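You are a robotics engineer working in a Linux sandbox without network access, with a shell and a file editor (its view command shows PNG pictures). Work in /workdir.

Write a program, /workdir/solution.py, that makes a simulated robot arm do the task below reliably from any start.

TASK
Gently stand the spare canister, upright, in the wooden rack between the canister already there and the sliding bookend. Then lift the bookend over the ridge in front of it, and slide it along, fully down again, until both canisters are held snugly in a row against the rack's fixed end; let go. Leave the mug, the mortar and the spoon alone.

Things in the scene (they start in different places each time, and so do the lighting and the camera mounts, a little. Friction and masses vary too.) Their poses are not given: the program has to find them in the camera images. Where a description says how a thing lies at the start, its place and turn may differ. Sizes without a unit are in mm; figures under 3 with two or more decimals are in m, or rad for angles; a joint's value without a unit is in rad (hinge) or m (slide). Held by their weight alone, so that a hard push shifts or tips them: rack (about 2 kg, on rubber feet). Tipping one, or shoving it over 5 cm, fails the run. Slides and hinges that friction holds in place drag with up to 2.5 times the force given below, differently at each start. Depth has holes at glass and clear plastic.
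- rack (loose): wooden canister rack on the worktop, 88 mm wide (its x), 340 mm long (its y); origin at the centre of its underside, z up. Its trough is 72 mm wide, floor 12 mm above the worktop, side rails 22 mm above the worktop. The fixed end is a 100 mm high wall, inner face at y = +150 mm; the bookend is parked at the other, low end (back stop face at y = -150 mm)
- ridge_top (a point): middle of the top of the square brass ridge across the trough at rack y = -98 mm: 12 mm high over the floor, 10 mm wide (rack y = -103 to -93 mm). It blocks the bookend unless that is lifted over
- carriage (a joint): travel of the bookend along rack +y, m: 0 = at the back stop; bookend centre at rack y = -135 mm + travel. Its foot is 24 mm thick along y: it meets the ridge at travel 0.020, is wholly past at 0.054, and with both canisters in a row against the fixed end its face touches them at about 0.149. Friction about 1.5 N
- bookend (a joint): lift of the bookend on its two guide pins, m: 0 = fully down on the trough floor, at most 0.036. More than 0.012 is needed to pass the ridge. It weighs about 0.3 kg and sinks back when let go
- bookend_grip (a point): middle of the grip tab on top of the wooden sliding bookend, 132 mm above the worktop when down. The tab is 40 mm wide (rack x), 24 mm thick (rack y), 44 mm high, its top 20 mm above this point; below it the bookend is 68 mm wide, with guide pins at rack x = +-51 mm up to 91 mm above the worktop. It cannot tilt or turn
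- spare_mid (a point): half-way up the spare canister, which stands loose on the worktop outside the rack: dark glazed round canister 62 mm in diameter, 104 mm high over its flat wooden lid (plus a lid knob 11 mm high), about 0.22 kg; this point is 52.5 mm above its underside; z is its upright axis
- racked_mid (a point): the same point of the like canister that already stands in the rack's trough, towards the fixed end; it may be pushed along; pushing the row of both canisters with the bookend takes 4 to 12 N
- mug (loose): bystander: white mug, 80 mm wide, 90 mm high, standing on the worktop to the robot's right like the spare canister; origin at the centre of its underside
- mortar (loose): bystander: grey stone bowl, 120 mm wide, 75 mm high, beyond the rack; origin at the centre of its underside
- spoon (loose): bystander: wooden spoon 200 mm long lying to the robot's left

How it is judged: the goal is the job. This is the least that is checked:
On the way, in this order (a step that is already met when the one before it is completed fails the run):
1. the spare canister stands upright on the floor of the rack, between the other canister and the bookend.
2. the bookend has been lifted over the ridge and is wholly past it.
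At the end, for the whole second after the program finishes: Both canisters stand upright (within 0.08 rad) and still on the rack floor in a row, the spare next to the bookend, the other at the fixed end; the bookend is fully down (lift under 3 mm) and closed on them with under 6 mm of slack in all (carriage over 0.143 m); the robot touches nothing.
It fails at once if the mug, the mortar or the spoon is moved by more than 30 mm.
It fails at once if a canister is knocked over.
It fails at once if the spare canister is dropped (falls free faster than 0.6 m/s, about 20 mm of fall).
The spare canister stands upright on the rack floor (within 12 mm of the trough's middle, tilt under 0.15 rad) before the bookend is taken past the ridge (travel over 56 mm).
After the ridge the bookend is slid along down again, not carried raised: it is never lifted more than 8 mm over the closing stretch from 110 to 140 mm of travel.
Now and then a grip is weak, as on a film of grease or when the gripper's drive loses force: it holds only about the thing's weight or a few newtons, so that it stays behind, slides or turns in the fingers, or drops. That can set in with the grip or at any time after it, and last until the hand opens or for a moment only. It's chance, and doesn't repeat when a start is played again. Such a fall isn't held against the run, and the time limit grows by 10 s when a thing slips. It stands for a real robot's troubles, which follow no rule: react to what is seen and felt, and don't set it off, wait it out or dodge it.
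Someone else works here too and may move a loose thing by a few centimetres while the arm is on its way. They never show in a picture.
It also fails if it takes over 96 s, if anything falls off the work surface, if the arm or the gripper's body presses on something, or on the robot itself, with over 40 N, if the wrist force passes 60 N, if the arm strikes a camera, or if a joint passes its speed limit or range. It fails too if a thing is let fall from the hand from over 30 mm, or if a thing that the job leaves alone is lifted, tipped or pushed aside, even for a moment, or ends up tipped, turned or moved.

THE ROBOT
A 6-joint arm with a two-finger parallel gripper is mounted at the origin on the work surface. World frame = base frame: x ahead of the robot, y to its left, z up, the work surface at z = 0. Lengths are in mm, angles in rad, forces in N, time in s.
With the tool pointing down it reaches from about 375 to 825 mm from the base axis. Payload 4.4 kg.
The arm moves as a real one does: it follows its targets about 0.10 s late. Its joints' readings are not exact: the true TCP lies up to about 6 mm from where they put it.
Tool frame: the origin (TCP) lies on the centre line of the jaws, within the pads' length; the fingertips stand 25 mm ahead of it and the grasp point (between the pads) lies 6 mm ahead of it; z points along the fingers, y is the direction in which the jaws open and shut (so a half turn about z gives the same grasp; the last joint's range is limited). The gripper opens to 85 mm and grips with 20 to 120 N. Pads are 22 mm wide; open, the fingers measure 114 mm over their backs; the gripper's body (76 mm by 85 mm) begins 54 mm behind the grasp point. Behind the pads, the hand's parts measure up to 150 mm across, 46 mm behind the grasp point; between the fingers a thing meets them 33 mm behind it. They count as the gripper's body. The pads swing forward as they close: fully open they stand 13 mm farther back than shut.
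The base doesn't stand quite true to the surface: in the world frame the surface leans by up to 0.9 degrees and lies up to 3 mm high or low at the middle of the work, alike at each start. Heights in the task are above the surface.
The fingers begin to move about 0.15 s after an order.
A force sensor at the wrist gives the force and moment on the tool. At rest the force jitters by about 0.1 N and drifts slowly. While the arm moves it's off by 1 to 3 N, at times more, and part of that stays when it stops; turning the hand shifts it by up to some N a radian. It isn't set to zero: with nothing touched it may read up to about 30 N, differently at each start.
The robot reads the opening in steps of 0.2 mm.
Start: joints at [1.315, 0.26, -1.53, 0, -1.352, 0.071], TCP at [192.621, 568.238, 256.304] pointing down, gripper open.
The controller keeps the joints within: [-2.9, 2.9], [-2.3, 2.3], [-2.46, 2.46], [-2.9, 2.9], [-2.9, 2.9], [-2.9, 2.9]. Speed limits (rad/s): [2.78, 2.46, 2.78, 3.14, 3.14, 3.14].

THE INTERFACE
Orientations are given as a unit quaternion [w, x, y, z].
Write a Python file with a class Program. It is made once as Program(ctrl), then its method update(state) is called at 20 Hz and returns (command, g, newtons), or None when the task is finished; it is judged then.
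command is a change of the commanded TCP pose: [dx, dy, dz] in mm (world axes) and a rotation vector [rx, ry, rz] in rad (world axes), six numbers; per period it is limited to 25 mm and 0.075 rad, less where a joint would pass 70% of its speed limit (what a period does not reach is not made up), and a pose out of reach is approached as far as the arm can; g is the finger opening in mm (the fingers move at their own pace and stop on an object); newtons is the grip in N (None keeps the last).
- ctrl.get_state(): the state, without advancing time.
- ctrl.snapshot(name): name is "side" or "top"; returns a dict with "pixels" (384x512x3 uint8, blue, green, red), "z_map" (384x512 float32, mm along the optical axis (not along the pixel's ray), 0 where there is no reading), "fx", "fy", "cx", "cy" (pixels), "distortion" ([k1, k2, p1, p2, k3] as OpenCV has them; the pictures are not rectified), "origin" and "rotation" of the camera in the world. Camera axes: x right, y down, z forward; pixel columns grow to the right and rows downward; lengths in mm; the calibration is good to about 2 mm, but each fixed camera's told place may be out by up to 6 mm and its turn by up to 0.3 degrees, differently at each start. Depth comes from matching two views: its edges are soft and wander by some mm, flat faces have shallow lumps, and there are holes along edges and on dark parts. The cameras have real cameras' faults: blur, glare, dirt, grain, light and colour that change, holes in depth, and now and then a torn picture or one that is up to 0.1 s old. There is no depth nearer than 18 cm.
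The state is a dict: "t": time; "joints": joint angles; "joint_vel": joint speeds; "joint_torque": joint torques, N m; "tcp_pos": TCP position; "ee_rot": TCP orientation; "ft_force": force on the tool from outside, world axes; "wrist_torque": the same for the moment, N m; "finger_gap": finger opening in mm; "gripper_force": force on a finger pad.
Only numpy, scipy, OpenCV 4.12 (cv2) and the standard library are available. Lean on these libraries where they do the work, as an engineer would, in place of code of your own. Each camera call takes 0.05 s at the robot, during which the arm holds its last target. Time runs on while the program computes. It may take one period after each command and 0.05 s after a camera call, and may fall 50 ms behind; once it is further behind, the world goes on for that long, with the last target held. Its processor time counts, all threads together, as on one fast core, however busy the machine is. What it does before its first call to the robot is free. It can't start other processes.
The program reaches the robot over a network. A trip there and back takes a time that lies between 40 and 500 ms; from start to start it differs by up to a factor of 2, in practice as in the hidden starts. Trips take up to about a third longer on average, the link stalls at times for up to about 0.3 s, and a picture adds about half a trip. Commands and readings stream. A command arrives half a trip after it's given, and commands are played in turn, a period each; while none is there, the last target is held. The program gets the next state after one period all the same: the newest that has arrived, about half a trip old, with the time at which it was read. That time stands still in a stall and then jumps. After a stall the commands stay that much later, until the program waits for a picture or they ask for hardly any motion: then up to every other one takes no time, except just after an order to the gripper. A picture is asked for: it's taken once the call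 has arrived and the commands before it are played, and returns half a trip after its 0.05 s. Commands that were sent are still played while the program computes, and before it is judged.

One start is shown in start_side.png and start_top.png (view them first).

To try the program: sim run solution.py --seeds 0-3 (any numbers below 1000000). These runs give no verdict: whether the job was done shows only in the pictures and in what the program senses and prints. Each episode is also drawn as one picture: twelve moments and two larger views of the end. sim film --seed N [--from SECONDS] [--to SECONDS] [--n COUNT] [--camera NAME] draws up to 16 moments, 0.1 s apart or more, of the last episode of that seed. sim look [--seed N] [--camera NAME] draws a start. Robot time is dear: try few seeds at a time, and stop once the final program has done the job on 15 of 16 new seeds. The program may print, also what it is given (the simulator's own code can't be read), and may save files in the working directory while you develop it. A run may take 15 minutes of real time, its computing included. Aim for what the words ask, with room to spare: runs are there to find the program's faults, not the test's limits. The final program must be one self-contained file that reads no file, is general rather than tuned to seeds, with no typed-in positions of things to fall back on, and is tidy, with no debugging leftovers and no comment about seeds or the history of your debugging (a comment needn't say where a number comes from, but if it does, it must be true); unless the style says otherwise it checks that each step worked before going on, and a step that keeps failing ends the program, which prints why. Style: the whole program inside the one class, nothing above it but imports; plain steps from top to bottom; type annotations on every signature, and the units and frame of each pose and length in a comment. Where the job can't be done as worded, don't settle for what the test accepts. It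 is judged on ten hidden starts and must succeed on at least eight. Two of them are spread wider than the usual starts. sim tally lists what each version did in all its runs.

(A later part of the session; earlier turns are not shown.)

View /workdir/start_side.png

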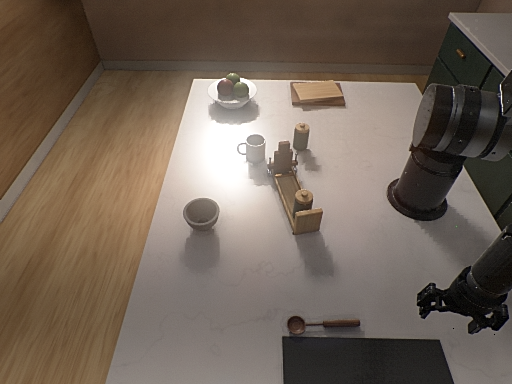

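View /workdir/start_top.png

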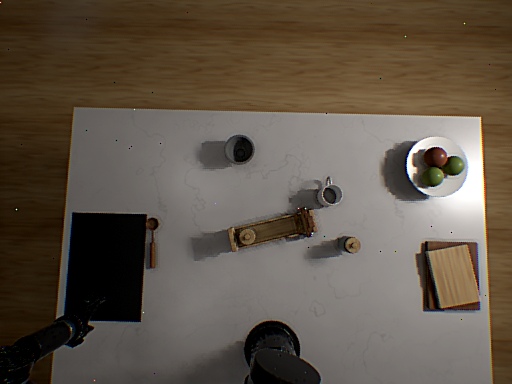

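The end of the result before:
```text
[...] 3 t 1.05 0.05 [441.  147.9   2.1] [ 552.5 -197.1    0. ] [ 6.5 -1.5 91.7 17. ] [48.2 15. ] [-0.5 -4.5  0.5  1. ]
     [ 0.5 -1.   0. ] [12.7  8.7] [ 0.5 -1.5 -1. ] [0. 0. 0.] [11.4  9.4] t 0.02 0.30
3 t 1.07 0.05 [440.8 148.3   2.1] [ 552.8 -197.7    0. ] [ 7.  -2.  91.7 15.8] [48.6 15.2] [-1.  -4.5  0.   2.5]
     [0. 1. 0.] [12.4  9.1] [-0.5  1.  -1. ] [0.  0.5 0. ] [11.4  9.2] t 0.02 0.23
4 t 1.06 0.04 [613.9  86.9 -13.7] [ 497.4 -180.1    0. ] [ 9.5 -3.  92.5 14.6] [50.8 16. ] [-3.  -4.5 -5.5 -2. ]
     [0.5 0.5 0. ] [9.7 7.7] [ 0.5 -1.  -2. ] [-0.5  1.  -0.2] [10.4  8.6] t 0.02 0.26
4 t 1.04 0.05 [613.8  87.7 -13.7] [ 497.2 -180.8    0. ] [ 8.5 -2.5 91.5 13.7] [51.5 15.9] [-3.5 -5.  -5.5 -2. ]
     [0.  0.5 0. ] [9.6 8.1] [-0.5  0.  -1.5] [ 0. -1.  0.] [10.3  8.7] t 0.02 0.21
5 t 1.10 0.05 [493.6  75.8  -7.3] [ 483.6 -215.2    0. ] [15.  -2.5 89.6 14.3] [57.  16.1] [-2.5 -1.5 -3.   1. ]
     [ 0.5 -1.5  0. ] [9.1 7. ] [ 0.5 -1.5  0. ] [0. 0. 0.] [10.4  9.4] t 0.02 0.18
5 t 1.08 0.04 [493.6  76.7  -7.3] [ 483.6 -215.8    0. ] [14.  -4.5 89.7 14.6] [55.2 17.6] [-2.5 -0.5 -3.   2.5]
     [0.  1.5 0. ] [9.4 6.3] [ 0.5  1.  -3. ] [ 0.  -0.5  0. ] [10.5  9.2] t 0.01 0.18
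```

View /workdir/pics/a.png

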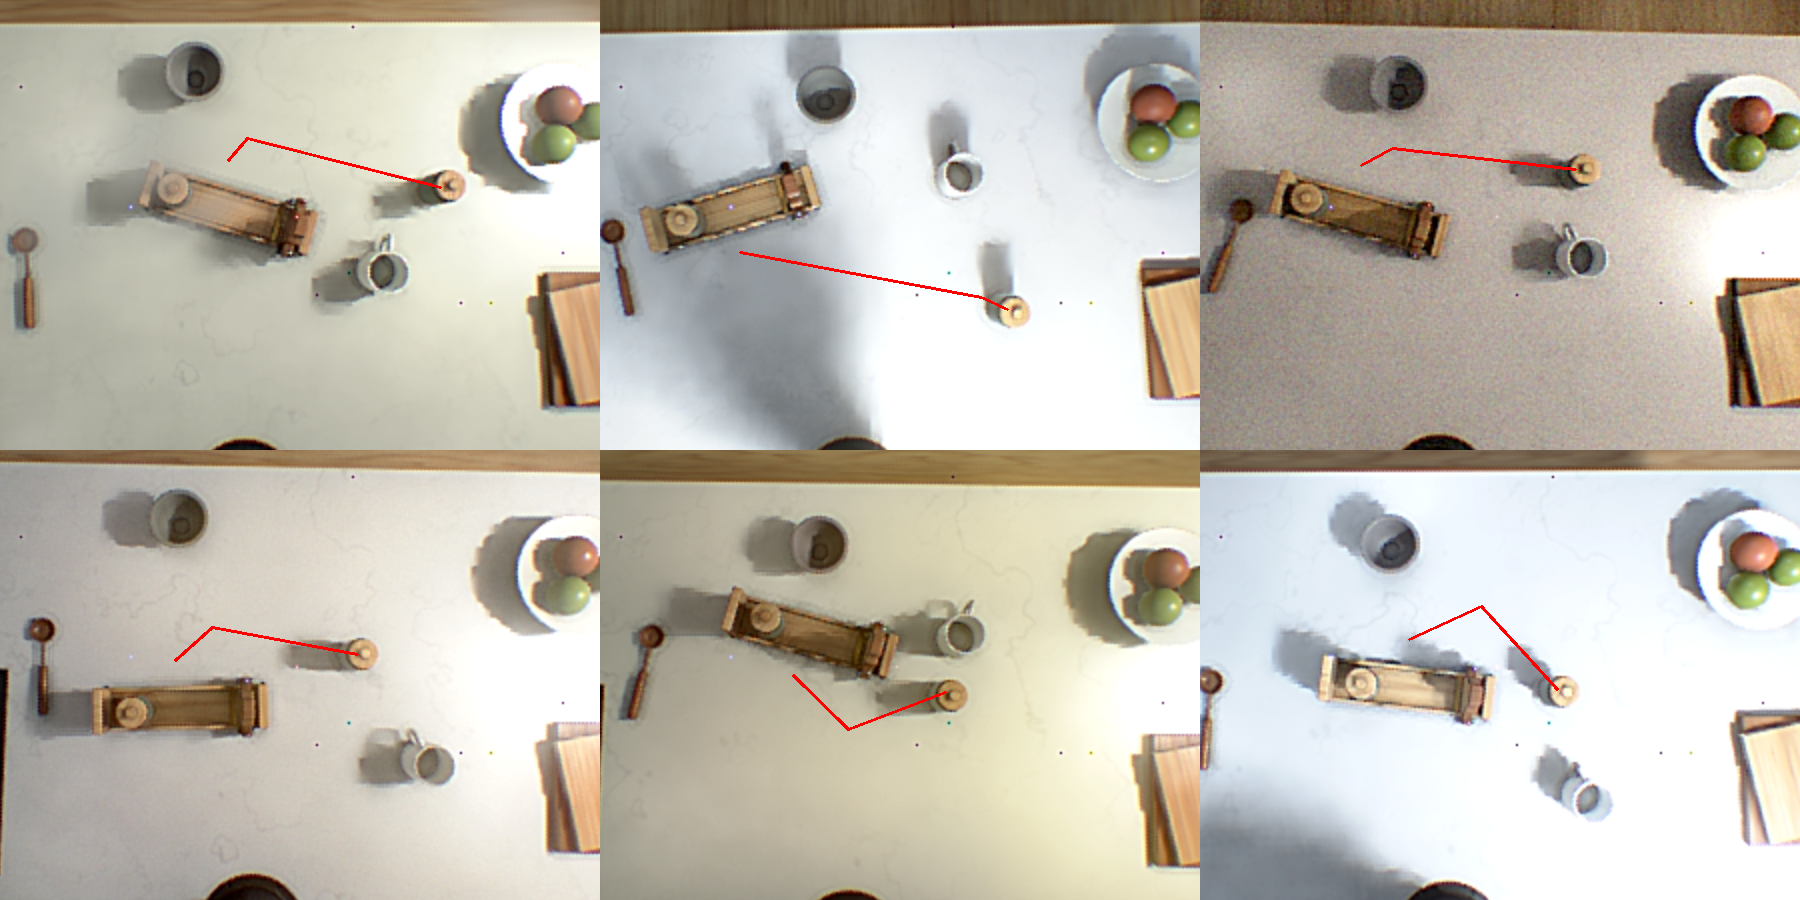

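```bash
cd /workdir; mkdir -p logs; cat > wrap.txt <<'E'


_P = Program
import pickle as _pk, inspect as _in
np.set_printoptions(precision=1, suppress=True, linewidth=200)
class _C:
    def __init__(s, c): s.c = c; s.shots = []
    def get_state(s): return s.c.get_state()
    def snapshot(s, n):
        x = s.c.snapshot(n); s.shots.append((n, s.c.get_state()['t'], x)); return x
class Program(_P):
    def __init__(s, ctrl):
        s.L = []; s.V = []; s.E = []; s.target = np.zeros(3); s.yaw = 0
        super().__init__(_C(ctrl))
    def say(s, *a):
        m = '%.1f ' % s.state['t'] + ' '.join(str(np.round(x, 1)) if not isinstance(x, (str, bool, type(None))) else str(x) for x in a); s.E.append(m)
    def update(s, st):
        try: r = super().update(st)
        except Exception:
            import traceback; print(traceback.format_exc()); r = None
        s.L.append(np.r_[st['t'], s._tcp(), s.target, s.yaw, s.level.inv().apply(st['ft_force']), st['wrist_torque'], st['finger_gap'], st['gripper_force'], s.opening, st['joints']])
        if r is None:
            k = '%.0f' % (s.ctrl.shots[0][2]['origin'][0] * 100)
            _pk.dump(dict(L=np.array(s.L), V=s.V, E=s.E, shots=s.ctrl.shots, state=st), open('logs/%s.pkl' % k, 'wb')); print('log', k)
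            open('logs/%s.txt' % k, 'w').write('\n'.join(s.E) + '\n')
        return r
    def _fit(s, view, edges, d, f, place, *a, **k):
        r = super()._fit(view, edges, d, f, place, *a, **k)
        s.V.append((s.state['t'], view['colour'].clip(0, 255).astype(np.uint8), s._project(view, place(edges, r[0][None])[0])[0])); s.sc = np.array(r[1]) * 10
        return r
    def _fit_canister(s, *a, **k):
        r = super()._fit_canister(*a, **k); s.say('can', r, 'inrack', s._to_rack(r), 'tcp-can', s._tcp() - r, s.sc); return r
    def _fit_rack(s, *a, **k):
        r = super()._fit_rack(*a, **k); s.say('rack', s.rack * [1, 1, 57.3], s.sc); return r
    def _fit_bookend(s, *a, **k):
        r = super()._fit_bookend(*a, **k); s.say('bookend', s.travel, s.lift, 'tcp', s._to_rack(s._tcp()) + [0, 135, 0], s.sc); return r
    def _follow(s, *a, **k):
        f = s._force() if s.forces else 0; r = yield from super()._follow(*a, **k); s.say('move', r, s.target, s.yaw * 57.3, 'err', s._tcp() - s.target, 'dF', s._force() - f, 'gap', s.state['finger_gap']); return r
    def _creep(s, *a, **k):
        f = s._force(); r = yield from super()._creep(*a, **k); s.say('creep', r, s.target, 'err', s._tcp() - s.target, 'dF', s._force() - f); return r
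    def _set_jaws(s, *a, **k):
        f = s._force(); r = yield from super()._set_jaws(*a, **k); s.say('jaws', s.state['finger_gap'], s.state['gripper_force'], 'dF', s._force() - f); return r
E
cat > go.sh <<'E'
cat solution.py wrap.txt > dev.py; sim run dev.py --seeds $1
E
cat > plot.py <<'E'
import pickle,sys,numpy as np,cv2
d=pickle.load(open('logs/%s.pkl'%sys.argv[1],'rb'));L=d['L']
t0,t1=(float(sys.argv[2]),float(sys.argv[3])) if len(sys.argv)>2 else (0,L[-1,0])
L=L[(L[:,0]>=t0)&(L[:,0]<=t1)];W=1800;rows=[]
for name,Y in(('tcp xy',L[:,1:3]-L[-1,1:3]),('z',L[:,[3,6]]),('F',L[:,8:11]-L[3,8:11]),('M',L[:,11:14]-L[3,11:14]),('gap,gf',L[:,14:16])):
    im=np.full((380 if name=='F' else 170,W,3),255,np.uint8);h=im.shape[0];lo,hi=Y.min(),Y.max()+1e-6
    for t in range(int(t0),int(t1)+1):
        x=int((t-t0)/(t1-t0)*W);cv2.line(im,(x,0),(x,h),(225,)*3);cv2.putText(im,str(t),(x,h-2),0,.35,0)
    if name=='F':
        for v in range(int(lo),int(hi)+1):y=int((hi-v)/(hi-lo)*(h-20)+5);cv2.line(im,(0,y),(W,y),(225,)*3)
    for k in range(Y.shape[1]):cv2.polylines(im,[np.c_[(L[:,0]-t0)/(t1-t0)*W,(hi-Y[:,k])/(hi-lo)*(h-20)+5].astype(np.int32)],False,[(0,0,255),(0,160,0),(255,0,0)][k])
    cv2.putText(im,'%s %.2f..%.2f'%(name,lo,hi),(5,15),0,.5,0);rows.append(im)
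cv2.imwrite('pics/p.png',np.vstack(rows))
T=[]
for t,im,px in d['V']:
    if not t0<=t<=t1: continue
    c=px.mean(0)+[0,-8];k=3;M=np.array([[k,0,150-k*c[0]],[0,k,180-k*c[1]]]);o=cv2.warpAffine(im,M,(300,360),flags=cv2.INTER_CUBIC)
    for p in px@M[:,:2].T+M[:,2]:o[int(np.clip(p[1]+.5,0,359)),int(np.clip(p[0]+.5,0,299))]=(0,255,0)
    cv2.putText(o,'%.1f'%t,(3,15),0,.5,(0,0,255));T.append(o)
T=T[-24:];T+=[T[0]*0]*(-len(T)%6);cv2.imwrite('pics/v.png',np.vstack([np.hstack(T[i:i+6]) for i in range(0,len(T),6)]))
E
sh go.sh 1; cat logs/*.txt; python3 plot.py 48405; ls pics
```

View /workdir/pics/p.png

View /workdir/pics/v.png

```text
seed 1: ran (89.55 s, 2.41 s of it while the program computed)
  peaks (forces smoothed over 0.04 s; joint_speed as a share of its limit): {'wrist_N': 55.97, 'joint_speed': 0.46}
  printed:
    Done: the bookend is closed on both canisters.
    log 48405
seed 1 drawn, picture: /workdir/pics/film_7_1.png
1 run
0.0 rack [562.5 235.5  14.8] [11.7  9.5]
0.0 can [ 352. -296.    0.] inrack [-339.4 -460.     0. ] tcp-can [-162.3  863.9  251.8] [9.1 9.5]
0.0 rack [569.  227.5  14.4] [9.4 9. ]
0.0 can [ 355.  -302.5    0. ] inrack [-339.3 -460.     0. ] tcp-can [-165.3  870.4  251.8] [10.5  8.3]
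0.0 can [541.6 318.3  12. ] inrack [-3.9 94.8 12. ] tcp-can [-351.9  249.6  239.8] [8.5 7.2]
0.0 bookend 12.5 -2.5 tcp [-282.5  559.2  251.8] [11.6  8.7]
7.7 move True [ 352.6 -297.8  215. ] -99.7 err [0.1 0.5 0.7] dF [-0.5  0.   0. ] gap 85.0
9.2 move True [ 352.6 -297.8  160. ] -99.7 err [-0.6  1.1 -0.1] dF [ 0.1  0.  -0. ] gap 85.0
9.2 can [ 353.1 -296.8    0. ] inrack [-338.6 -459.1    0. ] tcp-can [ -1.1   0.1 159.9] [10.7  8.4]
9.2 rack [565.6 231.7  15. ] [9.6 9.2]
10.6 move True [ 353.1 -296.8  160. ] -99.7 err [-0.3 -1.1  1.1] dF [0. 0. 0.] gap 85.0
13.6 move True [ 353.3 -296.9  103. ] -99.7 err [0.2 0.4 0.6] dF [ 0.7  0.2 -8.2] gap 85.0
13.6 move False [ 353.3 -296.9  103. ] -99.7 err [0.2 0.4 0.6] dF [-0.1 -0.   0. ] gap 85.0
13.7 jaws 85.0 0.0 dF [ 0.   0.1 -0.1]
15.1 move True [ 353.3 -296.9  175. ] -99.7 err [ 0.5 -0.3  1.5] dF [ 0.1 -0.2  0.2] gap 85.0
16.8 move True [ 353.3 -296.9  215. ] -99.7 err [0.3 0.2 0.6] dF [-0.1  0.2 -0.2] gap 85.0
17.8 move True [ 353.1 -296.8  215. ] -115.1 err [0.4 0.6 0.1] dF [-0.1  0.3  0. ] gap 85.0
19.3 move True [ 353.1 -296.8  160. ] -115.1 err [-0.5  1.1 -0. ] dF [-0.  -0.4  0. ] gap 85.0
19.3 can [ 353.1 -295.3    0. ] inrack [-341.7 -454.     0. ] tcp-can [ -0.5  -0.4 160. ] [11.3  8.6]
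19.3 rack [565.1 231.7  15.2] [9.7 9.5]
20.7 move True [ 353.1 -295.3  160. ] -115.1 err [ 0.6 -1.1  1.1] dF [-0.   0.2 -0.2] gap 85.0
23.1 move True [ 353.1 -295.3   95. ] -115.1 err [0.1 0.4 0.4] dF [0.2 0.3 0.3] gap 85.0
23.1 can [ 352.6 -294.3    0. ] inrack [-342.9 -451.9    0. ] tcp-can [ 0.6 -0.6 95.4] [10.8  4.9]
24.8 jaws 60.8 38.5 dF [ 1.2  0.1 35.6]
24.8 can [ 357.9 -284.     0. ] inrack [-335.2 -443.4    0. ] tcp-can [ -4.5 -11.   95.6] [10.4  6.3]
27.4 move True [ 352.9 -294.7   96.8] -115.1 err [-0.2  0.4 -0.1] dF [ -0.5   0.2 -11.2] gap 60.5
27.4 move False [ 352.9 -294.7   96.8] -115.1 err [-0.2  0.4 -0.1] dF [ -1.2  -0.3 -38.1] gap 60.5
27.4 can [ 352.3 -293.8    3. ] inrack [-335.4 -442.3    3. ] tcp-can [ 0.3 -0.5 93.7] [10.6  6.6]
29.1 move True [ 352.9 -294.7   96.8] -110.3 err [0.3 0.3 0.9] dF [ 0.  0. -0.] gap 60.5
30.7 move True [ 376.  -232.    96.8] -110.3 err [0.  0.4 0.6] dF [ 0.1 -0.1 -0.1] gap 60.5
31.5 move True [ 376.  -232.    96.8] -101.9 err [0.2 0.8 0.5] dF [-0.1 -0.4  0.2] gap 60.5
38.5 move True [468.5 207.3  96.8] -101.9 err [ 0.1 -0.1  0.6] dF [0.1 0.1 0.2] gap 60.5
40.4 move True [468.5 207.3  96.8] -164.8 err [0.  0.5 0.8] dF [-0.3  0.5  0. ] gap 60.5
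40.4 can [459.  199.8  -2.4] inrack [-103.1    6.1   -2.4] tcp-can [  9.5   8.  100. ] [8.5 8.5]
42.9 move True [468.5 207.3 128. ] -164.8 err [-0.   0.9  0.8] dF [-0.1 -0.1 -0.2] gap 60.5
42.9 rack [560.1 221.   15.4] [9.8 9.1]
42.9 can [459.  199.7  30.8] inrack [-103.1    6.3   30.8] tcp-can [ 9.5  8.5 98. ] [8.3 8.5]
47.4 move True [566.7 239.  128. ] -164.8 err [0.3 0.1 0.5] dF [-0.   0.1  0.1] gap 60.5
48.8 move True [566.7 239.  114. ] -164.8 err [0.3 0.1 0.8] dF [ 0.1  0.1 -0.1] gap 60.5
50.4 creep True [566.7 239.  105.9] err [-0.1  0.2  2.6] dF [-0.5 -0.3  4.8]
50.4 can [572.6 234.2  10.6] inrack [ 4.2  9.5 10.6] tcp-can [-6.  5. 98.] [8.8 5.9]
51.9 jaws 85.0 0.0 dF [ 0.5  0.3 -2.2]
53.7 move True [566.7 239.  215. ] -164.8 err [0.1 1.  1.2] dF [-0.1 -0.  -0.2] gap 85.0
56.3 move True [603.6 105.8 215. ] -74.6 err [-0.4 -0.6  1. ] dF [ 0.4 -0.4 -0. ] gap 85.0
57.2 move True [603.6 105.8 200. ] -74.6 err [-1.1 -0.8 -0.9] dF [-0.   0.  -0.2] gap 85.0
57.9 jaws 62.1 0.0 dF [0.1 0.1 0.2]
57.9 rack [571.1 224.   15.4] [9.8 6.5]
57.9 bookend 13.0 -2.0 tcp [ -1.2  12.6 199.1] [12.   8.6]
59.3 move True [603.4 106.3 200. ] -74.6 err [ 0.3 -0.2  0.5] dF [-0.3 -0.2  0.1] gap 62.1
61.3 move True [603.4 106.3 147. ] -74.6 err [-0.2  0.6  0.3] dF [-0.1  0.1 -0.2] gap 62.1
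62.3 jaws 23.4 44.2 dF [-0.  -1.  11.3]
62.3 bookend 10.5 -2.0 tcp [  0.1  13.6 147.3] [11.9  7.9]
64.6 move True [603.4 106.3 168. ] -74.6 err [-0.3  0.6  0.4] dF [ -4.6  -0.4 -14.2] gap 23.4
64.6 bookend 11.0 19.0 tcp [ -0.2  13.7 168.4] [11.9  8.8]
70.1 move True [588.3 161.3 168. ] -74.6 err [ 4. -1.  4.] dF [ 1.7 -3.3 -0.2] gap 23.4
72.0 move True [588.3 161.3 150. ] -74.6 err [1.1 0.4 1.6] dF [8.9 3.9 0.5] gap 23.4
73.2 creep True [588.3 161.3 145. ] err [0.7 0.2 2. ] dF [-2.5  1.2 10.2]
73.7 jaws 27.9 0.0 dF [-2.8 -0.4  0.9]
73.7 bookend 68.0 28.5 tcp [ -0.2  70.  145.5] [9.4 6.9]
78.9 move True [569.5 229.7 145. ] -74.6 err [ 0.4 -0.5  0.6] dF [ 3.7 -3.6 -5.6] gap 27.9
81.6 creep False [564.2 249.  145. ] err [ 0.5 -0.9  0.5] dF [-2.6 -3.  -3. ]
81.6 bookend 159.0 57.0 tcp [  0.3 160.  145.5] [9.  3.2]
85.2 move True [564.7 247.1 145. ] -74.6 err [-0.3  2.4  0.5] dF [-0.1  0.1  0.3] gap 28.1
85.8 jaws 29.9 0.0 dF [-1.   4.9  0.2]
87.2 move True [564.7 247.1 215. ] -74.6 err [0.4 0.7 1.2] dF [-0.3  1.4 -0.2] gap 29.9
87.2 rack [568.6 232.   14.6] [7.8 9. ]
87.2 bookend 200.5 26.5 tcp [  0.6 151.2 216.2] [8.9 4.2]
a.png
b.png
film_7_1.png
p.png
side.png
top.png
v.png
```

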